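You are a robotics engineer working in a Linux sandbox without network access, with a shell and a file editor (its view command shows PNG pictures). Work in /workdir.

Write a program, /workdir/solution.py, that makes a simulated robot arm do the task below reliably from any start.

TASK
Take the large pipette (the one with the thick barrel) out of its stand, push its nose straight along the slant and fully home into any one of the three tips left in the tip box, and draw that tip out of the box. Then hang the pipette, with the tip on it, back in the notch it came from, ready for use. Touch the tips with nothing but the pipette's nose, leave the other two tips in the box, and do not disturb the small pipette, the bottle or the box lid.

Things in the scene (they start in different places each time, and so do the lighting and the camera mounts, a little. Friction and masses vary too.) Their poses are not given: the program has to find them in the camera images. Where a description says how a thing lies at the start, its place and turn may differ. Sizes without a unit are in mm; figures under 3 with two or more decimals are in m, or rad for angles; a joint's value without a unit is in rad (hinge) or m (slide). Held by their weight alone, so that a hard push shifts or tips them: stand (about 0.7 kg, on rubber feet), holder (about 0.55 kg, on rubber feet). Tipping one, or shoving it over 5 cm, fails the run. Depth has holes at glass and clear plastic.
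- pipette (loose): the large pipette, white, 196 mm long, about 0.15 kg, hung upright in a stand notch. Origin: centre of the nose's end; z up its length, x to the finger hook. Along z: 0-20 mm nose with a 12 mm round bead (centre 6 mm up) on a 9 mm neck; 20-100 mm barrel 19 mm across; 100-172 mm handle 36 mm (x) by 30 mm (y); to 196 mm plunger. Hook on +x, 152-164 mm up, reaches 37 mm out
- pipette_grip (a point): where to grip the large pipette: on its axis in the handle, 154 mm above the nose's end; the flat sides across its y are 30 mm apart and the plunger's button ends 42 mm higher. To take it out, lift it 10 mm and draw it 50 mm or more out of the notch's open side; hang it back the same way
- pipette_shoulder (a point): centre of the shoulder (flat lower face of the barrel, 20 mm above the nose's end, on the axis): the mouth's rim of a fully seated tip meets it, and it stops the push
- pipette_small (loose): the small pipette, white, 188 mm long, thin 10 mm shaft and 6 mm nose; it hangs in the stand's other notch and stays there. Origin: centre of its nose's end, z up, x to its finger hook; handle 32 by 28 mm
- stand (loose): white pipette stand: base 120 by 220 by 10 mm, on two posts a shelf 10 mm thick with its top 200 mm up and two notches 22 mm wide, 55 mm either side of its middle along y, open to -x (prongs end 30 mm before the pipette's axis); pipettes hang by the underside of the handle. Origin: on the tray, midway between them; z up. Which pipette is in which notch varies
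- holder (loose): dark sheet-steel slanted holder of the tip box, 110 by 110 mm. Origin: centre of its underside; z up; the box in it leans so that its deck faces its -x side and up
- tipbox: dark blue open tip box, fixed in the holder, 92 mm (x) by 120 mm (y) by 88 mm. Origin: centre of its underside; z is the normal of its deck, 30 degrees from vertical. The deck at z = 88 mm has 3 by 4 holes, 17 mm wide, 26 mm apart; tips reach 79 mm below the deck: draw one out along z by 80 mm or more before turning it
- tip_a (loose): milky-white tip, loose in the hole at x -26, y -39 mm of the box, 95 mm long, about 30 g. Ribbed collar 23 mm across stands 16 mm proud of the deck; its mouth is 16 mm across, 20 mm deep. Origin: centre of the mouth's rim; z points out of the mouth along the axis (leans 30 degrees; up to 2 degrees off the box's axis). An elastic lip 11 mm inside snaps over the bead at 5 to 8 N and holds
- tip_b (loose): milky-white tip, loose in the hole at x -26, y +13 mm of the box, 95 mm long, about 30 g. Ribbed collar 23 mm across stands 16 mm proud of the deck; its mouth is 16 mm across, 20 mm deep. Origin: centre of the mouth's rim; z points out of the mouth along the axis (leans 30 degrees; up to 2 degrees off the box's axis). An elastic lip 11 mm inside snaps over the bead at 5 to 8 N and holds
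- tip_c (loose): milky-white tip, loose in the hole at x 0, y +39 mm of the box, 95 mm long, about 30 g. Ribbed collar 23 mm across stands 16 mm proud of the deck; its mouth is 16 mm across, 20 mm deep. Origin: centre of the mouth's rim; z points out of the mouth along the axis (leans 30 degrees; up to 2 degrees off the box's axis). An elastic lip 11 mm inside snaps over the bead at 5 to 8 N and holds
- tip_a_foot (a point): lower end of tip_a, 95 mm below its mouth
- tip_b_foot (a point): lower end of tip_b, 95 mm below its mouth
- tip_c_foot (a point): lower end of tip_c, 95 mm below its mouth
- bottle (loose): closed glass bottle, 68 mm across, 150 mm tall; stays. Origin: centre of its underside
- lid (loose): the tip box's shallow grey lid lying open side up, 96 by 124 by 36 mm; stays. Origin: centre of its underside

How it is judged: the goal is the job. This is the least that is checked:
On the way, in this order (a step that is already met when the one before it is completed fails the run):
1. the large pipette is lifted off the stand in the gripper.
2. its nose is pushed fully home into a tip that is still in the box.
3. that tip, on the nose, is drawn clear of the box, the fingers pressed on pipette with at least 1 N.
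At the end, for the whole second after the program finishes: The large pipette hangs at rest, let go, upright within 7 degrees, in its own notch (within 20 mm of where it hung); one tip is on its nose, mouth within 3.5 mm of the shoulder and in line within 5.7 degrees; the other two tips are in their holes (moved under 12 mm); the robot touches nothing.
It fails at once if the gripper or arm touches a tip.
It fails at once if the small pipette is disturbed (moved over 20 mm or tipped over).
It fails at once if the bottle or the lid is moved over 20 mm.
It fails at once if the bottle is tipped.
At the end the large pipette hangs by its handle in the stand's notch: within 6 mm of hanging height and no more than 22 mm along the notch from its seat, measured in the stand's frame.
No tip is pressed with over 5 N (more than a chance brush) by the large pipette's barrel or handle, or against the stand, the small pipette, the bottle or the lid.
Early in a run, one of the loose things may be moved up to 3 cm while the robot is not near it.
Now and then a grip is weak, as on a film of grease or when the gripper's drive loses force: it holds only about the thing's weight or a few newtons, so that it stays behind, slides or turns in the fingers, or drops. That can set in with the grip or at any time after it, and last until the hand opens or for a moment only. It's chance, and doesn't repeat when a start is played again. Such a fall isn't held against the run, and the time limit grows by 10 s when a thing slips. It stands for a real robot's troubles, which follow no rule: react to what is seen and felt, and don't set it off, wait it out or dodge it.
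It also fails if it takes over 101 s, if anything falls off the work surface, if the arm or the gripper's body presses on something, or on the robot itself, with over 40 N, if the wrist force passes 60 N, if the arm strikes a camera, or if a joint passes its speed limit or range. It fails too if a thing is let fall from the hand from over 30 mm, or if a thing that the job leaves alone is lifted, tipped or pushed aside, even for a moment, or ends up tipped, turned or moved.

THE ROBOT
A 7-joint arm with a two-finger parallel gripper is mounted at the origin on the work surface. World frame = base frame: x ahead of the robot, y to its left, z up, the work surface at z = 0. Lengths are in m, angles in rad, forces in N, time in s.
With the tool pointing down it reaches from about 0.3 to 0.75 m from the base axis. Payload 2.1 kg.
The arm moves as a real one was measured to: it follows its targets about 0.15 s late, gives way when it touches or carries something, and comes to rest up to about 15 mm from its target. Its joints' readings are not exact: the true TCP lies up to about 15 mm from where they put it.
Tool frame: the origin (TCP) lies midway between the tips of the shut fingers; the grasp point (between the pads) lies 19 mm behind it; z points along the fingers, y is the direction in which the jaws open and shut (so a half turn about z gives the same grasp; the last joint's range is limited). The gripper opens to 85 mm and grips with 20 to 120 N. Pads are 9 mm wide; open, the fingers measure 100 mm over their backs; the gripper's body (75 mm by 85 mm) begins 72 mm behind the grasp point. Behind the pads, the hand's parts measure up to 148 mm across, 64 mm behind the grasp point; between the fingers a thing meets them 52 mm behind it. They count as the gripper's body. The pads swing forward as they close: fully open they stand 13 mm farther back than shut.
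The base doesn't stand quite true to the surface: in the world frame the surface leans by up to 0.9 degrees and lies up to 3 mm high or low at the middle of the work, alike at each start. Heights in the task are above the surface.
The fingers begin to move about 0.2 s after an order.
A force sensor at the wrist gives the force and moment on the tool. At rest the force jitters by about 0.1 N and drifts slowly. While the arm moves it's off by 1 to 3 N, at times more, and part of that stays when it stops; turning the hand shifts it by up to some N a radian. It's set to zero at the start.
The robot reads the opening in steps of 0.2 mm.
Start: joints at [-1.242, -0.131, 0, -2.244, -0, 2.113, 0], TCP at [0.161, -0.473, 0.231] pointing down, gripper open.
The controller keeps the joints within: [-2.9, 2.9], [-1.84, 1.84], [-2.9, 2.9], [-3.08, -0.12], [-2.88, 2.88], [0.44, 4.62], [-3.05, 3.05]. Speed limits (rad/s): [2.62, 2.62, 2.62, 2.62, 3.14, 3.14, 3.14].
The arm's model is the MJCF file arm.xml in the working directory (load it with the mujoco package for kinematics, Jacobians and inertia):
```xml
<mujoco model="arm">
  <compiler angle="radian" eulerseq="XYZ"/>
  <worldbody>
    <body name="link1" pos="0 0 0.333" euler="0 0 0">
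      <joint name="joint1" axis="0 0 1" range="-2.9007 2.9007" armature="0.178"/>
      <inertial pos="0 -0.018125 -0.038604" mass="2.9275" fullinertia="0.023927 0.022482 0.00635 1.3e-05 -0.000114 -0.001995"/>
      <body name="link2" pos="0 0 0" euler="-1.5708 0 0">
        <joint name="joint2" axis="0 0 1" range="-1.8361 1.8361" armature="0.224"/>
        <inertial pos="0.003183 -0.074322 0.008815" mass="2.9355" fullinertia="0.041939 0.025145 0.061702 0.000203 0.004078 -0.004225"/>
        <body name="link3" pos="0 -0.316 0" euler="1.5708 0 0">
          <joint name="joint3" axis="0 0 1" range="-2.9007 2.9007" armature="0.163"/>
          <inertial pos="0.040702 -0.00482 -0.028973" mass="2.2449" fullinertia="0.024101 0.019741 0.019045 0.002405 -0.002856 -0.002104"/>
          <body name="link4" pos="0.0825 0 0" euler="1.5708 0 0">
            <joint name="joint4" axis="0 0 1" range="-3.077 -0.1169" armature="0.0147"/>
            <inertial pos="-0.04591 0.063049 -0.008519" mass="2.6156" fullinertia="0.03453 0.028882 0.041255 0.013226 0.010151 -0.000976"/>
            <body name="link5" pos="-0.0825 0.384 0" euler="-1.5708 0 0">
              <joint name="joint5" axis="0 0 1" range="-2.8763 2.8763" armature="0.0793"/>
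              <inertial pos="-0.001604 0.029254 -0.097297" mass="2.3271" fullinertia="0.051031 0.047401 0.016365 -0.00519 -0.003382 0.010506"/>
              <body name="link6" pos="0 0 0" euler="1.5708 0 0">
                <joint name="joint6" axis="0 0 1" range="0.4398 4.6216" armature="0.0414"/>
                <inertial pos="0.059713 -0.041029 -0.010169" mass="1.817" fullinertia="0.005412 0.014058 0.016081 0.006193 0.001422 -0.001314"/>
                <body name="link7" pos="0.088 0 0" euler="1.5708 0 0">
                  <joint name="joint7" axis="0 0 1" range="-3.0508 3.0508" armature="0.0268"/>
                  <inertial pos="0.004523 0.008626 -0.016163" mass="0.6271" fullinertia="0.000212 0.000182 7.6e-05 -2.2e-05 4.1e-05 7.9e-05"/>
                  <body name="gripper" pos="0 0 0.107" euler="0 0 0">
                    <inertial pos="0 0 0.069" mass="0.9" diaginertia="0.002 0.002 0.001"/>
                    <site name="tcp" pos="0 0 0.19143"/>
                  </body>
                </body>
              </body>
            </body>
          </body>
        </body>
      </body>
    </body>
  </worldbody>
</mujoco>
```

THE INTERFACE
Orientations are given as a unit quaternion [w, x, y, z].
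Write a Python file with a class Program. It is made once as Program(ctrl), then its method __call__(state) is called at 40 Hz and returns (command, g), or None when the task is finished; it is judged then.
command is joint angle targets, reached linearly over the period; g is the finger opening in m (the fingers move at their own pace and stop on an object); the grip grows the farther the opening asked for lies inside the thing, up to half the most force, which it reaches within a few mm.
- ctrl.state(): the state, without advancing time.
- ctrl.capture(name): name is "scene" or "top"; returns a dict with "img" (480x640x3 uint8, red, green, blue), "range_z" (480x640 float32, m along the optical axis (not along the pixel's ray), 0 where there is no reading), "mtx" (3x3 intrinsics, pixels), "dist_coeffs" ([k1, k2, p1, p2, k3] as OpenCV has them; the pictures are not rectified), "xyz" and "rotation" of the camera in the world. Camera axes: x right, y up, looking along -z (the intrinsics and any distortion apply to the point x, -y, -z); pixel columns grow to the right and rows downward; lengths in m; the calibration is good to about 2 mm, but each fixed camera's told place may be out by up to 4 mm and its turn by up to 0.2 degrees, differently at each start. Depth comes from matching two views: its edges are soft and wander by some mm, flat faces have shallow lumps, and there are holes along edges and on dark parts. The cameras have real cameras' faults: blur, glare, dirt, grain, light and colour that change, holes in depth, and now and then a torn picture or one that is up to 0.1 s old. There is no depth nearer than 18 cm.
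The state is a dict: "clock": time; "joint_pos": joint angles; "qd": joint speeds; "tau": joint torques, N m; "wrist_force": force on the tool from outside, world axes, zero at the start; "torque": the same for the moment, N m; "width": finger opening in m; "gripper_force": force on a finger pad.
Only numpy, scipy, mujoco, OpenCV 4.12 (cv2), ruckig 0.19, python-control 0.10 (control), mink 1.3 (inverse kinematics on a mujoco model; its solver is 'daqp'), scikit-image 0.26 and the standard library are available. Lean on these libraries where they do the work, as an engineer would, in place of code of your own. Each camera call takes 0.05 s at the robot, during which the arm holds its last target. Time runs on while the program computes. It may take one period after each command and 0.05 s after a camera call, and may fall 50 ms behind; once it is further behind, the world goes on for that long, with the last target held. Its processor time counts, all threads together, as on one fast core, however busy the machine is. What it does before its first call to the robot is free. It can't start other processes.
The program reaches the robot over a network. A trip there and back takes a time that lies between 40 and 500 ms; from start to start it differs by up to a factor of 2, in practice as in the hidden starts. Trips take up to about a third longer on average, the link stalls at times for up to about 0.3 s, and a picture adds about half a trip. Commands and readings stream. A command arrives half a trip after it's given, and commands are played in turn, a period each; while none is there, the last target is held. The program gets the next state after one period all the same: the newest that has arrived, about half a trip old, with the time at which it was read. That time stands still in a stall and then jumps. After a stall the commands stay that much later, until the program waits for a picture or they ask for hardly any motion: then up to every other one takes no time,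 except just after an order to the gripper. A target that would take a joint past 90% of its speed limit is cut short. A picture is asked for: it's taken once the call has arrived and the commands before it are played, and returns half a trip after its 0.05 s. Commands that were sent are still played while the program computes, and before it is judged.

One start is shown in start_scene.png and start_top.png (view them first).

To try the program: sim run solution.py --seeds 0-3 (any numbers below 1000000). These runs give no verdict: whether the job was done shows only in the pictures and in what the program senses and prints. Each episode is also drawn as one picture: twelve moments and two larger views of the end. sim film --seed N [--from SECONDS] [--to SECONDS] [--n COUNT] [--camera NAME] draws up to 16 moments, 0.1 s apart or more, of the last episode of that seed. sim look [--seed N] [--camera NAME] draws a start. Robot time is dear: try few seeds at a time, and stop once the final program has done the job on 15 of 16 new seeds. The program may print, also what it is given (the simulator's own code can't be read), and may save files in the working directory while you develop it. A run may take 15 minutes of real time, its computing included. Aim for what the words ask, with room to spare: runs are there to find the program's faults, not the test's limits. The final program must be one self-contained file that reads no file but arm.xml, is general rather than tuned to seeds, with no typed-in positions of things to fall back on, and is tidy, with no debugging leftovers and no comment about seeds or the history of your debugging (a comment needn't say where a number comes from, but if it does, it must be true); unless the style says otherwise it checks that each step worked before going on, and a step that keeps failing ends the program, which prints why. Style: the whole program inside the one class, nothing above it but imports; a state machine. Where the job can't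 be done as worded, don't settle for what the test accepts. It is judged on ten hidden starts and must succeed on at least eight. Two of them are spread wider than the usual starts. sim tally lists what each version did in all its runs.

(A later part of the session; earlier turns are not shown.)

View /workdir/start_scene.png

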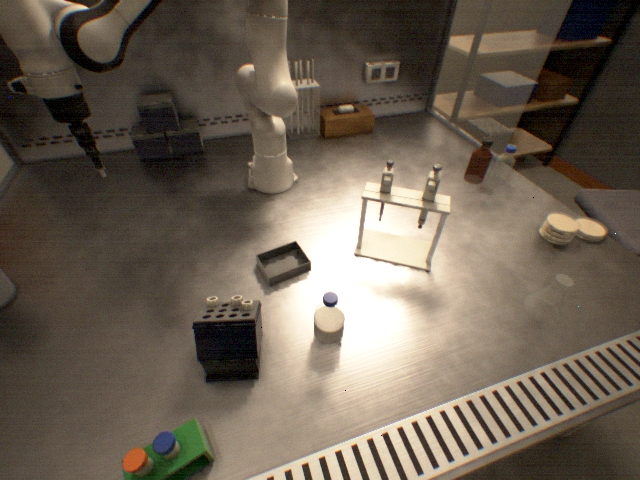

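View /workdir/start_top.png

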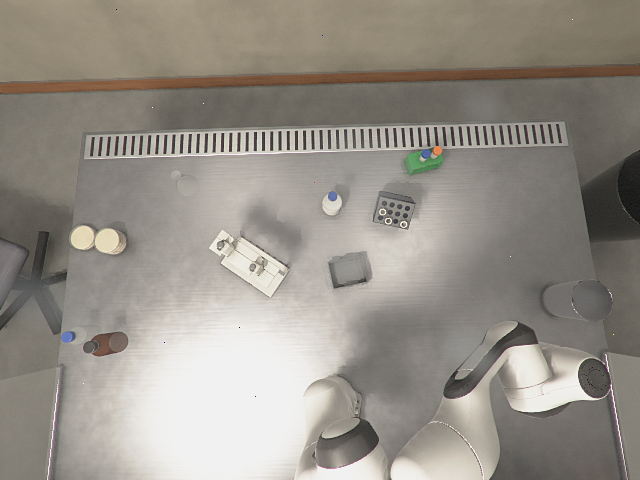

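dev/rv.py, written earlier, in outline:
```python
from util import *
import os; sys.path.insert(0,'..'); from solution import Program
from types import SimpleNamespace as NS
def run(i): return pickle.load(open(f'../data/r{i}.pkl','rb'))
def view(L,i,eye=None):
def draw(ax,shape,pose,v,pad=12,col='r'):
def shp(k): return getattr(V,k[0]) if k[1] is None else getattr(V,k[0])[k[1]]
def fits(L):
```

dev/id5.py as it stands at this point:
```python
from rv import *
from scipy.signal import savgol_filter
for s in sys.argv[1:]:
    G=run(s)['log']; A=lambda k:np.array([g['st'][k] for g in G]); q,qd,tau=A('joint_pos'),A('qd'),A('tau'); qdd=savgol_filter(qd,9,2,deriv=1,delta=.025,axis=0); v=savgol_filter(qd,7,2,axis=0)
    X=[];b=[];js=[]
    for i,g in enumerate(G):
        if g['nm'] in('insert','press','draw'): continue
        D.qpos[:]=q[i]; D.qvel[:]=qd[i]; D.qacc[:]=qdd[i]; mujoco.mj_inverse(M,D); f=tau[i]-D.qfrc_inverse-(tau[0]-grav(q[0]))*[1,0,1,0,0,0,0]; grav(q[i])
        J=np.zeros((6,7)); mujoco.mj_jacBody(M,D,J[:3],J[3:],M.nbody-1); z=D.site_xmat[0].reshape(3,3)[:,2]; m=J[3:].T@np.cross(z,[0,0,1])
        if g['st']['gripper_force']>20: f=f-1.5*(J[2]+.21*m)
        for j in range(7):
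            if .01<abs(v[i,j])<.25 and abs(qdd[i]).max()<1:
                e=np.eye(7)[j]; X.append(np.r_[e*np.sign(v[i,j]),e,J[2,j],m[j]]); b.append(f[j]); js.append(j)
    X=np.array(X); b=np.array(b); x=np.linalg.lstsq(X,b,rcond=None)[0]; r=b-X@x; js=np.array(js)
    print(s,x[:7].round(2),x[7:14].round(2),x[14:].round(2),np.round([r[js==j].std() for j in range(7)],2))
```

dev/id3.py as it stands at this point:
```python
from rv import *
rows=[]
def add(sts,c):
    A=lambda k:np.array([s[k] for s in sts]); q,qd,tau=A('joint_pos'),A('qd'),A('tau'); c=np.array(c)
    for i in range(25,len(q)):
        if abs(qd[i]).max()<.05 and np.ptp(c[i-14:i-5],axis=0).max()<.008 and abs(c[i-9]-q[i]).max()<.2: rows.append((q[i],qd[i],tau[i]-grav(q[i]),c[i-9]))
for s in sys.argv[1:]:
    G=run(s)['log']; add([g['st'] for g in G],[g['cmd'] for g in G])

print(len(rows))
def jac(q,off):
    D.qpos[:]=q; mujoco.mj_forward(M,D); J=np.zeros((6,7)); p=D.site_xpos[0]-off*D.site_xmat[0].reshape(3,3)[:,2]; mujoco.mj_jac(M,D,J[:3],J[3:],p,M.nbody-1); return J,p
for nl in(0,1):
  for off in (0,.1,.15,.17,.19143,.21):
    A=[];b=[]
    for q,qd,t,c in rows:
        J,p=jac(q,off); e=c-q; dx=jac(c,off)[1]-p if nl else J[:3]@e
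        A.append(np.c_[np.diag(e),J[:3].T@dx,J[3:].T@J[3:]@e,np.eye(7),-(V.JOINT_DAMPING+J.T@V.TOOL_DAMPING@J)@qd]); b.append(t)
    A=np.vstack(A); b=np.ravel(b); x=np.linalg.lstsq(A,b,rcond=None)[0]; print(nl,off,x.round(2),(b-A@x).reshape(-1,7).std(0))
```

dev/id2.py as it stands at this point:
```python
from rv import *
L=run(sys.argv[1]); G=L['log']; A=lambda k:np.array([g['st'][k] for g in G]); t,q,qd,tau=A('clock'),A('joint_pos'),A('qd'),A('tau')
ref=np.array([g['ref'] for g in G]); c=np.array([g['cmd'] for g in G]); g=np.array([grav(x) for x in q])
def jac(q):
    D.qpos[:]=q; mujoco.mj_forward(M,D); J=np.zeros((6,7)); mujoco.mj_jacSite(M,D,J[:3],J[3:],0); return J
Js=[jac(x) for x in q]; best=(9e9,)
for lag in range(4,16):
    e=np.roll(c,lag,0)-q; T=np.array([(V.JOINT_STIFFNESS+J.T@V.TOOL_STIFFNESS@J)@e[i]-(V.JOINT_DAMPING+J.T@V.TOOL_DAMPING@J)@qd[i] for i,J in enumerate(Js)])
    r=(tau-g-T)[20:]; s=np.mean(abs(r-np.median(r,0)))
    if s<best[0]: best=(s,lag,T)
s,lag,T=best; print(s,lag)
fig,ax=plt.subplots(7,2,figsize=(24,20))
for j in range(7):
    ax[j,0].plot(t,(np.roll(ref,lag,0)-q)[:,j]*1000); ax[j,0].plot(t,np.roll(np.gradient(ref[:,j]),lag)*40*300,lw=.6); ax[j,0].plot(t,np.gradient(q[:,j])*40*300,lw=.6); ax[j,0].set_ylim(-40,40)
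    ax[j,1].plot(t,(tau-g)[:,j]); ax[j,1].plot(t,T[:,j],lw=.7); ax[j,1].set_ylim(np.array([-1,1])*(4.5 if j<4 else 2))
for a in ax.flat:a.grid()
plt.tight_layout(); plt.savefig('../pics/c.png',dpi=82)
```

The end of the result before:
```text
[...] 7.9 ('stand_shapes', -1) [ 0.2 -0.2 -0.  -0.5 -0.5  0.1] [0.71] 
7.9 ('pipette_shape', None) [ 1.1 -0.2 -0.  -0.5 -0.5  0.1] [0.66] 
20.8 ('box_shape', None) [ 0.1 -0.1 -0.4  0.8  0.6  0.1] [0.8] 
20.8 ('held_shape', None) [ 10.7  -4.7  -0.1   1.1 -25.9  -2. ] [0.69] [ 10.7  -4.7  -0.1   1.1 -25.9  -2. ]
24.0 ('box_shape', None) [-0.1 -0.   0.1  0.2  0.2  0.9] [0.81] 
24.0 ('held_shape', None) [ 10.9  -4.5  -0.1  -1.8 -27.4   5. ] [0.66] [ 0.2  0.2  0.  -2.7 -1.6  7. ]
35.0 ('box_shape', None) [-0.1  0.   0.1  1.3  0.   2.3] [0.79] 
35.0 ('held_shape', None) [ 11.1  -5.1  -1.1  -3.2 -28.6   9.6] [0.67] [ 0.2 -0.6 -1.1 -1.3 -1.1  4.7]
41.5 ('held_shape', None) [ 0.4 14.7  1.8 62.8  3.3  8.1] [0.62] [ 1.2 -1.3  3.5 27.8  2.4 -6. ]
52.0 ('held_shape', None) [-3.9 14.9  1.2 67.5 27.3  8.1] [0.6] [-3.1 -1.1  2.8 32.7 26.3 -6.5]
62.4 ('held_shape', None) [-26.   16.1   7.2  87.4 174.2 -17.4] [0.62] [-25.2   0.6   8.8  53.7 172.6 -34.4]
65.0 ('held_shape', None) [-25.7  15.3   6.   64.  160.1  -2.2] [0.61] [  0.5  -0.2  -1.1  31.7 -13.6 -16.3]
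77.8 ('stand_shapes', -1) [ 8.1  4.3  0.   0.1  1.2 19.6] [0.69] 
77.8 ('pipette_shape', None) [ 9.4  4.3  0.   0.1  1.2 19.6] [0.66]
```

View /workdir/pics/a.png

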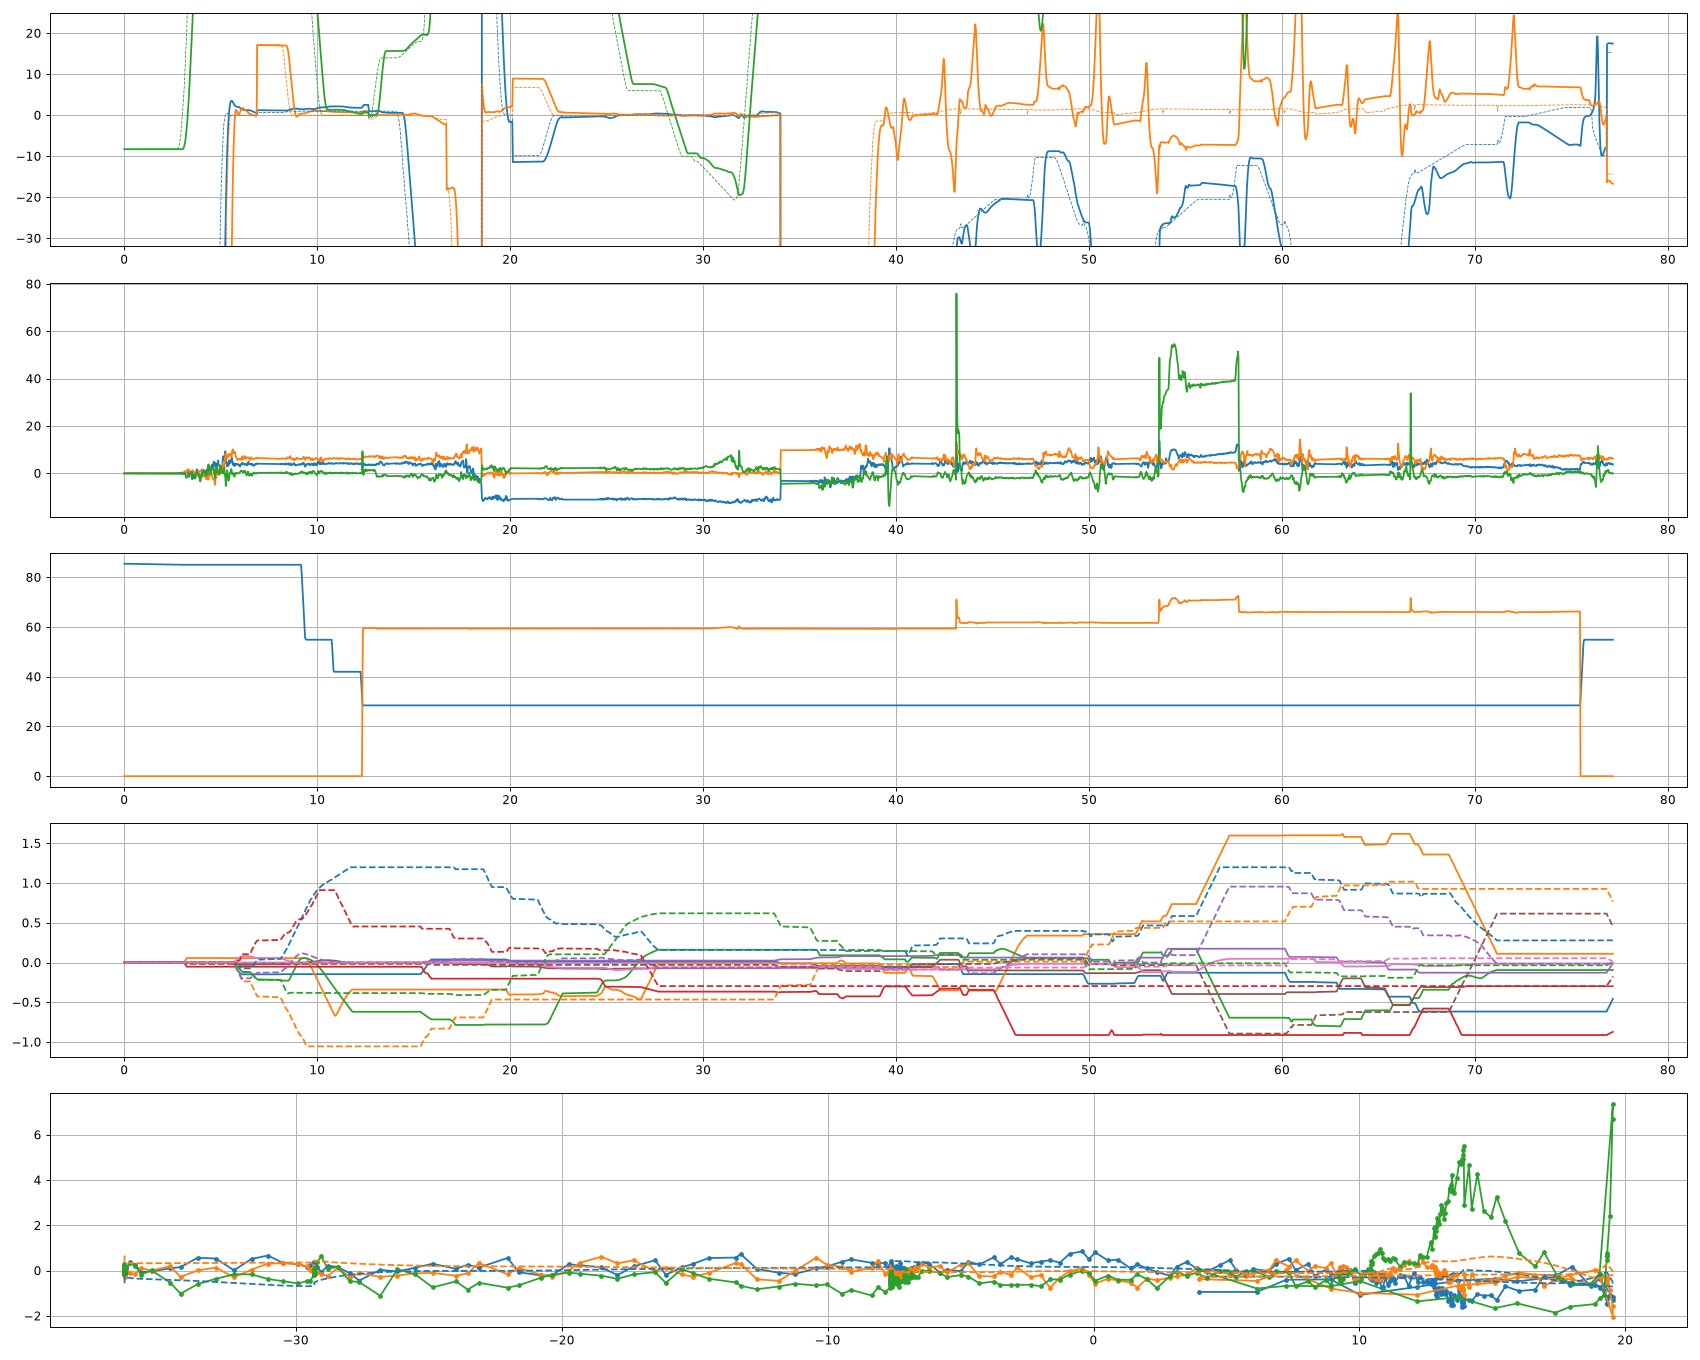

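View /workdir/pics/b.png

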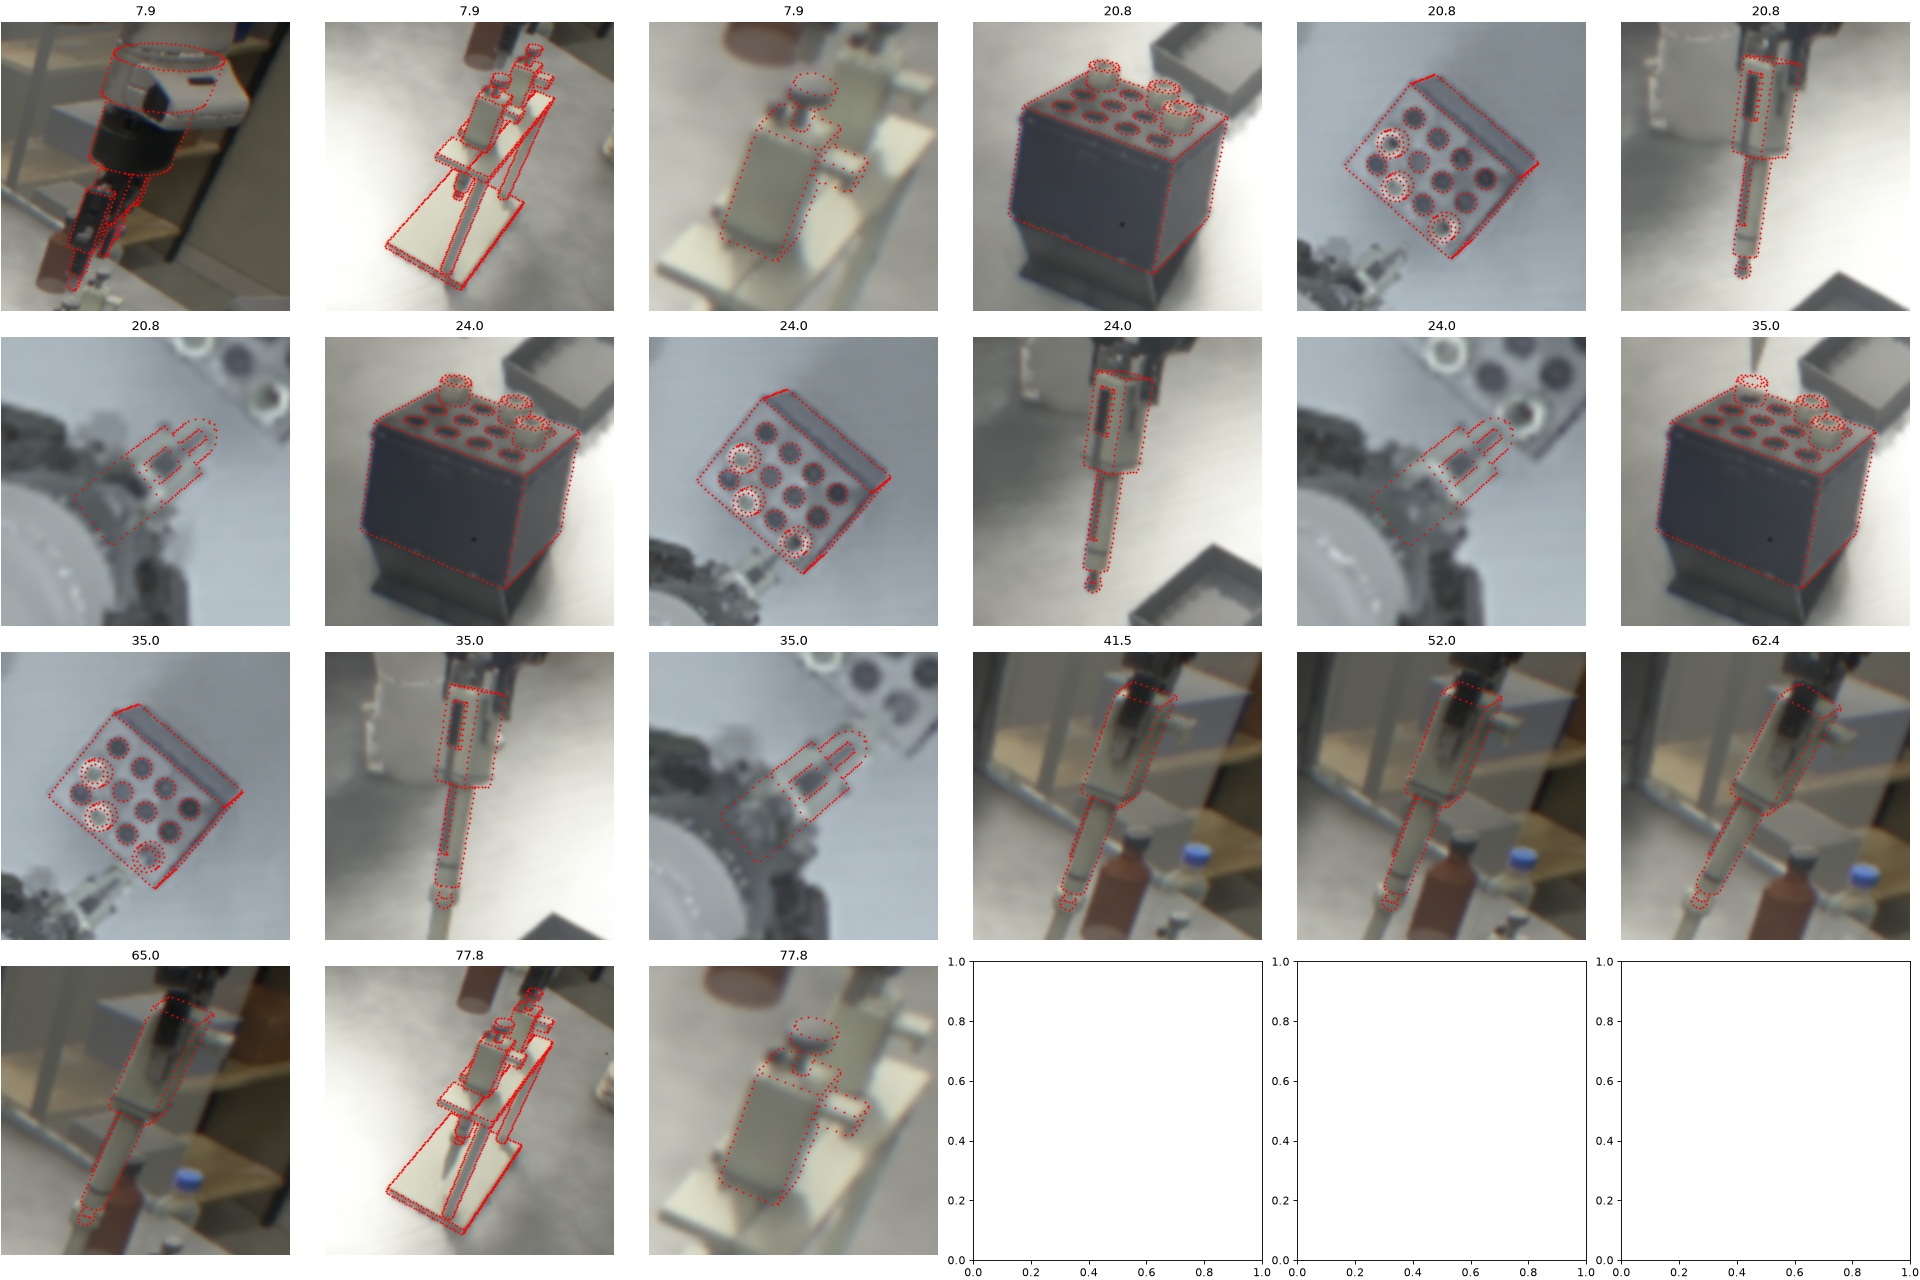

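```bash
cd /workdir/dev; python - <<'E'
from rv import *
for s in (0,1,2,3):
    G=run(s)['log']
    for a,b in zip(G,G[1:]):
        if a['nm']!=b['nm'] and b['nm'] in('lift','insert','hang'): print(s,b['nm'],b['ref'])
for s in (0,2,3): L=run(s); fits(L)
traces(L)
E
python id5.py 0 2 3;  python id3.py 0 2 3 | grep 0.19143; sed -i 's/mujoco.mj_jacSite(M,D,J\[:3\],J\[3:\],0)/mujoco.mj_jacBody(M,D,J[:3],J[3:],8)/' id2.py; python id2.py 3
```

View /workdir/pics/a.png

View /workdir/pics/c.png

```text
0 lift [ 0.252  0.07  -0.    -2.017 -0.047  2.091  0.786]
0 insert [-0.458 -0.665  0.    -2.838  0.294  2.64   2.157]
0 hang [ 0.357  0.002  0.    -1.278 -0.043  1.283  0.855]
1 lift [ 0.51   0.474 -0.    -1.422 -0.043  1.887  0.064]
1 insert [ 0.002 -0.515 -0.    -2.669 -0.637  2.456 -1.743]
1 hang [ 0.525  0.567 -0.014 -0.444 -0.037  1.012  0.033]
2 lift [ 0.322  0.315 -0.    -1.673 -0.06   1.99   0.39 ]
2 insert [-0.427 -0.359  0.    -2.596  0.387  2.705  1.819]
2 hang [ 0.375  0.306  0.    -0.857 -0.059  1.165  0.395]
3 lift [ 0.209  0.11  -0.    -1.958 -0.054  2.079 -0.013]
3 insert [-0.181 -0.5   -0.    -2.697 -0.48   2.626 -2.353]
3 hang [ 0.213 -0.026  0.    -1.315 -0.051  1.303 -0.049]
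7.3 ('hand_shape', None) [-13.4  -7.7  -8.2  14.9 -30.7 -10.6] [0.52] 
7.3 ('stand_shapes', -1) [ 0.1 -0.1  0.1 -0.3 -0.1 -0.8] [0.76] 
7.3 ('pipette_shape', None) [-0.9 -0.   0.2 -0.3 -0.1 -0.8] [0.69] 
19.2 ('box_shape', None) [ 0.4 -0.   0.2  0.7 -0.5  1.2] [0.77] 
19.2 ('held_shape', None) [-1.8 -5.6 11.4 -1.8 19.2 -4.2] [0.74] [-1.8 -5.6 11.4 -1.8 19.2 -4.2]
22.4 ('box_shape', None) [-0.4  0.  -0.1 -0.5  0.2 -0.8] [0.8] 
22.4 ('held_shape', None) [-0.6 -5.4 11.1  0.3 22.6 -5.4] [0.71] [ 1.2  0.2 -0.3  2.1  3.3 -1.1]
34.0 ('box_shape', None) [ 0.1 -0.  -0.   0.6 -0.1  1.1] [0.77] 
34.0 ('held_shape', None) [-3.8 -5.8 11.3  0.  32.4 -2.4] [0.7] [-3.2 -0.4  0.2 -0.3  9.8  3. ]
39.3 ('held_shape', None) [-16.4   7.9  10.6   3.8  35.    3.2] [0.66] [ 1.7 -1.1  3.5 -9.6  2.1 -7.3]
48.2 ('stand_shapes', -1) [ 0.  -0.6  0.   0.1  0.7  0.8] [0.75] 
48.2 ('pipette_shape', None) [ 0.2 -0.6  0.   0.1  0.7  0.8] [0.69] 
7.5 ('hand_shape', None) [ -5.3 -14.   -4.2  40.4 -25.   -3.4] [0.47] 
7.5 ('stand_shapes', -1) [ 0.1 -0.3  0.3 -0.3  1.1  2.1] [0.71] 
7.5 ('pipette_shape', None) [-0.7 -0.3  0.3 -0.3  1.1  2.1] [0.63] 
20.4 ('box_shape', None) [-0.3 -0.1 -0.2  0.4 -0.3  1.4] [0.75] 
20.4 ('held_shape', None) [ -8.3  -7.5   1.9 -21.   18.7  -4.1] [0.72] [ -8.3  -7.5   1.9 -21.   18.7  -4.1]
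23.5 ('box_shape', None) [ 0.2  0.   0.2 -0.4  0.1 -0.9] [0.79] 
23.5 ('held_shape', None) [ -7.8  -7.6   2.3 -21.1  17.4  -0.6] [0.71] [ 0.4 -0.   0.4 -0.2 -1.4  3.5]
34.1 ('box_shape', None) [-0.1  0.  -0.2 -1.8 -0.2 -3.3] [0.76] 
34.1 ('held_shape', None) [-11.   -7.4   1.4 -19.8  32.8   1.7] [0.7] [-3.2  0.2 -0.9  1.3 15.4  2.5]
39.7 ('held_shape', None) [-10.2  19.9   4.7  68.9  38.1  -1.5] [0.6] [-0.1  1.5  1.3 29.3 11.5 -4.5]
49.3 ('stand_shapes', -1) [ 0.3 -0.2  0.2  0.7  0.2  0.4] [0.69] 
49.3 ('pipette_shape', None) [ 0.3 -0.3  0.2  0.7  0.2  0.4] [0.6] 
7.7 ('hand_shape', None) [ -0.8 -14.5  -3.8  36.6 -14.5  -1.5] [0.5] 
7.7 ('stand_shapes', -1) [ 0.1 -0.2 -0.  -0.8 -0.2  3.6] [0.7] 
7.7 ('pipette_shape', None) [-1.7 -0.1  0.  -0.8 -0.2  3.6] [0.59] 
21.0 ('box_shape', None) [0.1 0.  0.1 1.8 0.1 3.9] [0.82] 
21.0 ('held_shape', None) [ 5.  -5.1  4.2  6.   1.5 -7.2] [0.72] [ 5.  -5.1  4.2  6.   1.5 -7.2]
24.4 ('box_shape', None) [-0.2 -0.   0.  -0.  -0.  -0. ] [0.82] 
24.4 ('held_shape', None) [  4.9  -4.7   4.3   7.4  -5.3 -15.5] [0.69] [-0.2  0.5  0.1  1.5 -6.7 -8.3]
34.8 ('box_shape', None) [ 0.1 -0.  -0.  -0.5 -0.  -1.4] [0.81] 
34.8 ('held_shape', None) [  3.5  -6.3   3.3   1.5   8.6 -18.6] [0.69] [-1.3 -1.6 -1.  -6.1 13.8 -3.1]
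40.8 ('held_shape', None) [-1.8 20.8  4.1 65.2 32.2  0.7] [0.63] [ 1.5  2.5  1.7 27.3 16.1 -0. ]
50.1 ('stand_shapes', -1) [ 0.3 -0.6  0.2  0.7 -0.6 -1. ] [0.69] 
50.1 ('pipette_shape', None) [-0.8 -0.7  0.2  0.7 -0.6 -1. ] [0.57] 
0 [0.98 1.5  1.01 0.75 0.82 0.86 0.37] [ 0.02 -1.24  0.31  1.15  0.02  0.33 -0.01] [-0.5   0.82] [0.19 0.25 0.5  0.12 0.09 0.05 0.02]
2 [1.01 1.68 0.99 0.76 0.77 0.85 0.36] [ 0.06 -1.26  0.53  1.12 -0.02  0.28 -0.01] [-0.43  0.92] [0.28 0.26 0.77 0.18 0.31 0.06 0.04]
3 [1.04 1.55 0.93 0.77 0.93 0.86 0.38] [-0.04 -1.02  0.29  0.92  0.04  0.23 -0.01] [-0.25  0.65] [0.17 0.22 0.71 0.14 0.08 0.05 0.04]
0 0.19143 [ 36.13  22.94  51.86  23.35  33.06  24.4    9.75 723.76  14.93   0.24   0.06   0.25   0.04  -0.     0.01   0.02   1.02] [0.133 0.223 0.14  0.148 0.057 0.047 0.023]
1 0.19143 [ 37.19  21.7   50.74  24.43  32.9   24.02   9.46 732.3   15.78   0.24   0.09   0.26   0.03  -0.     0.     0.02   1.01] [0.126 0.224 0.134 0.15  0.056 0.046 0.023]
0.14188362756985634 12
```

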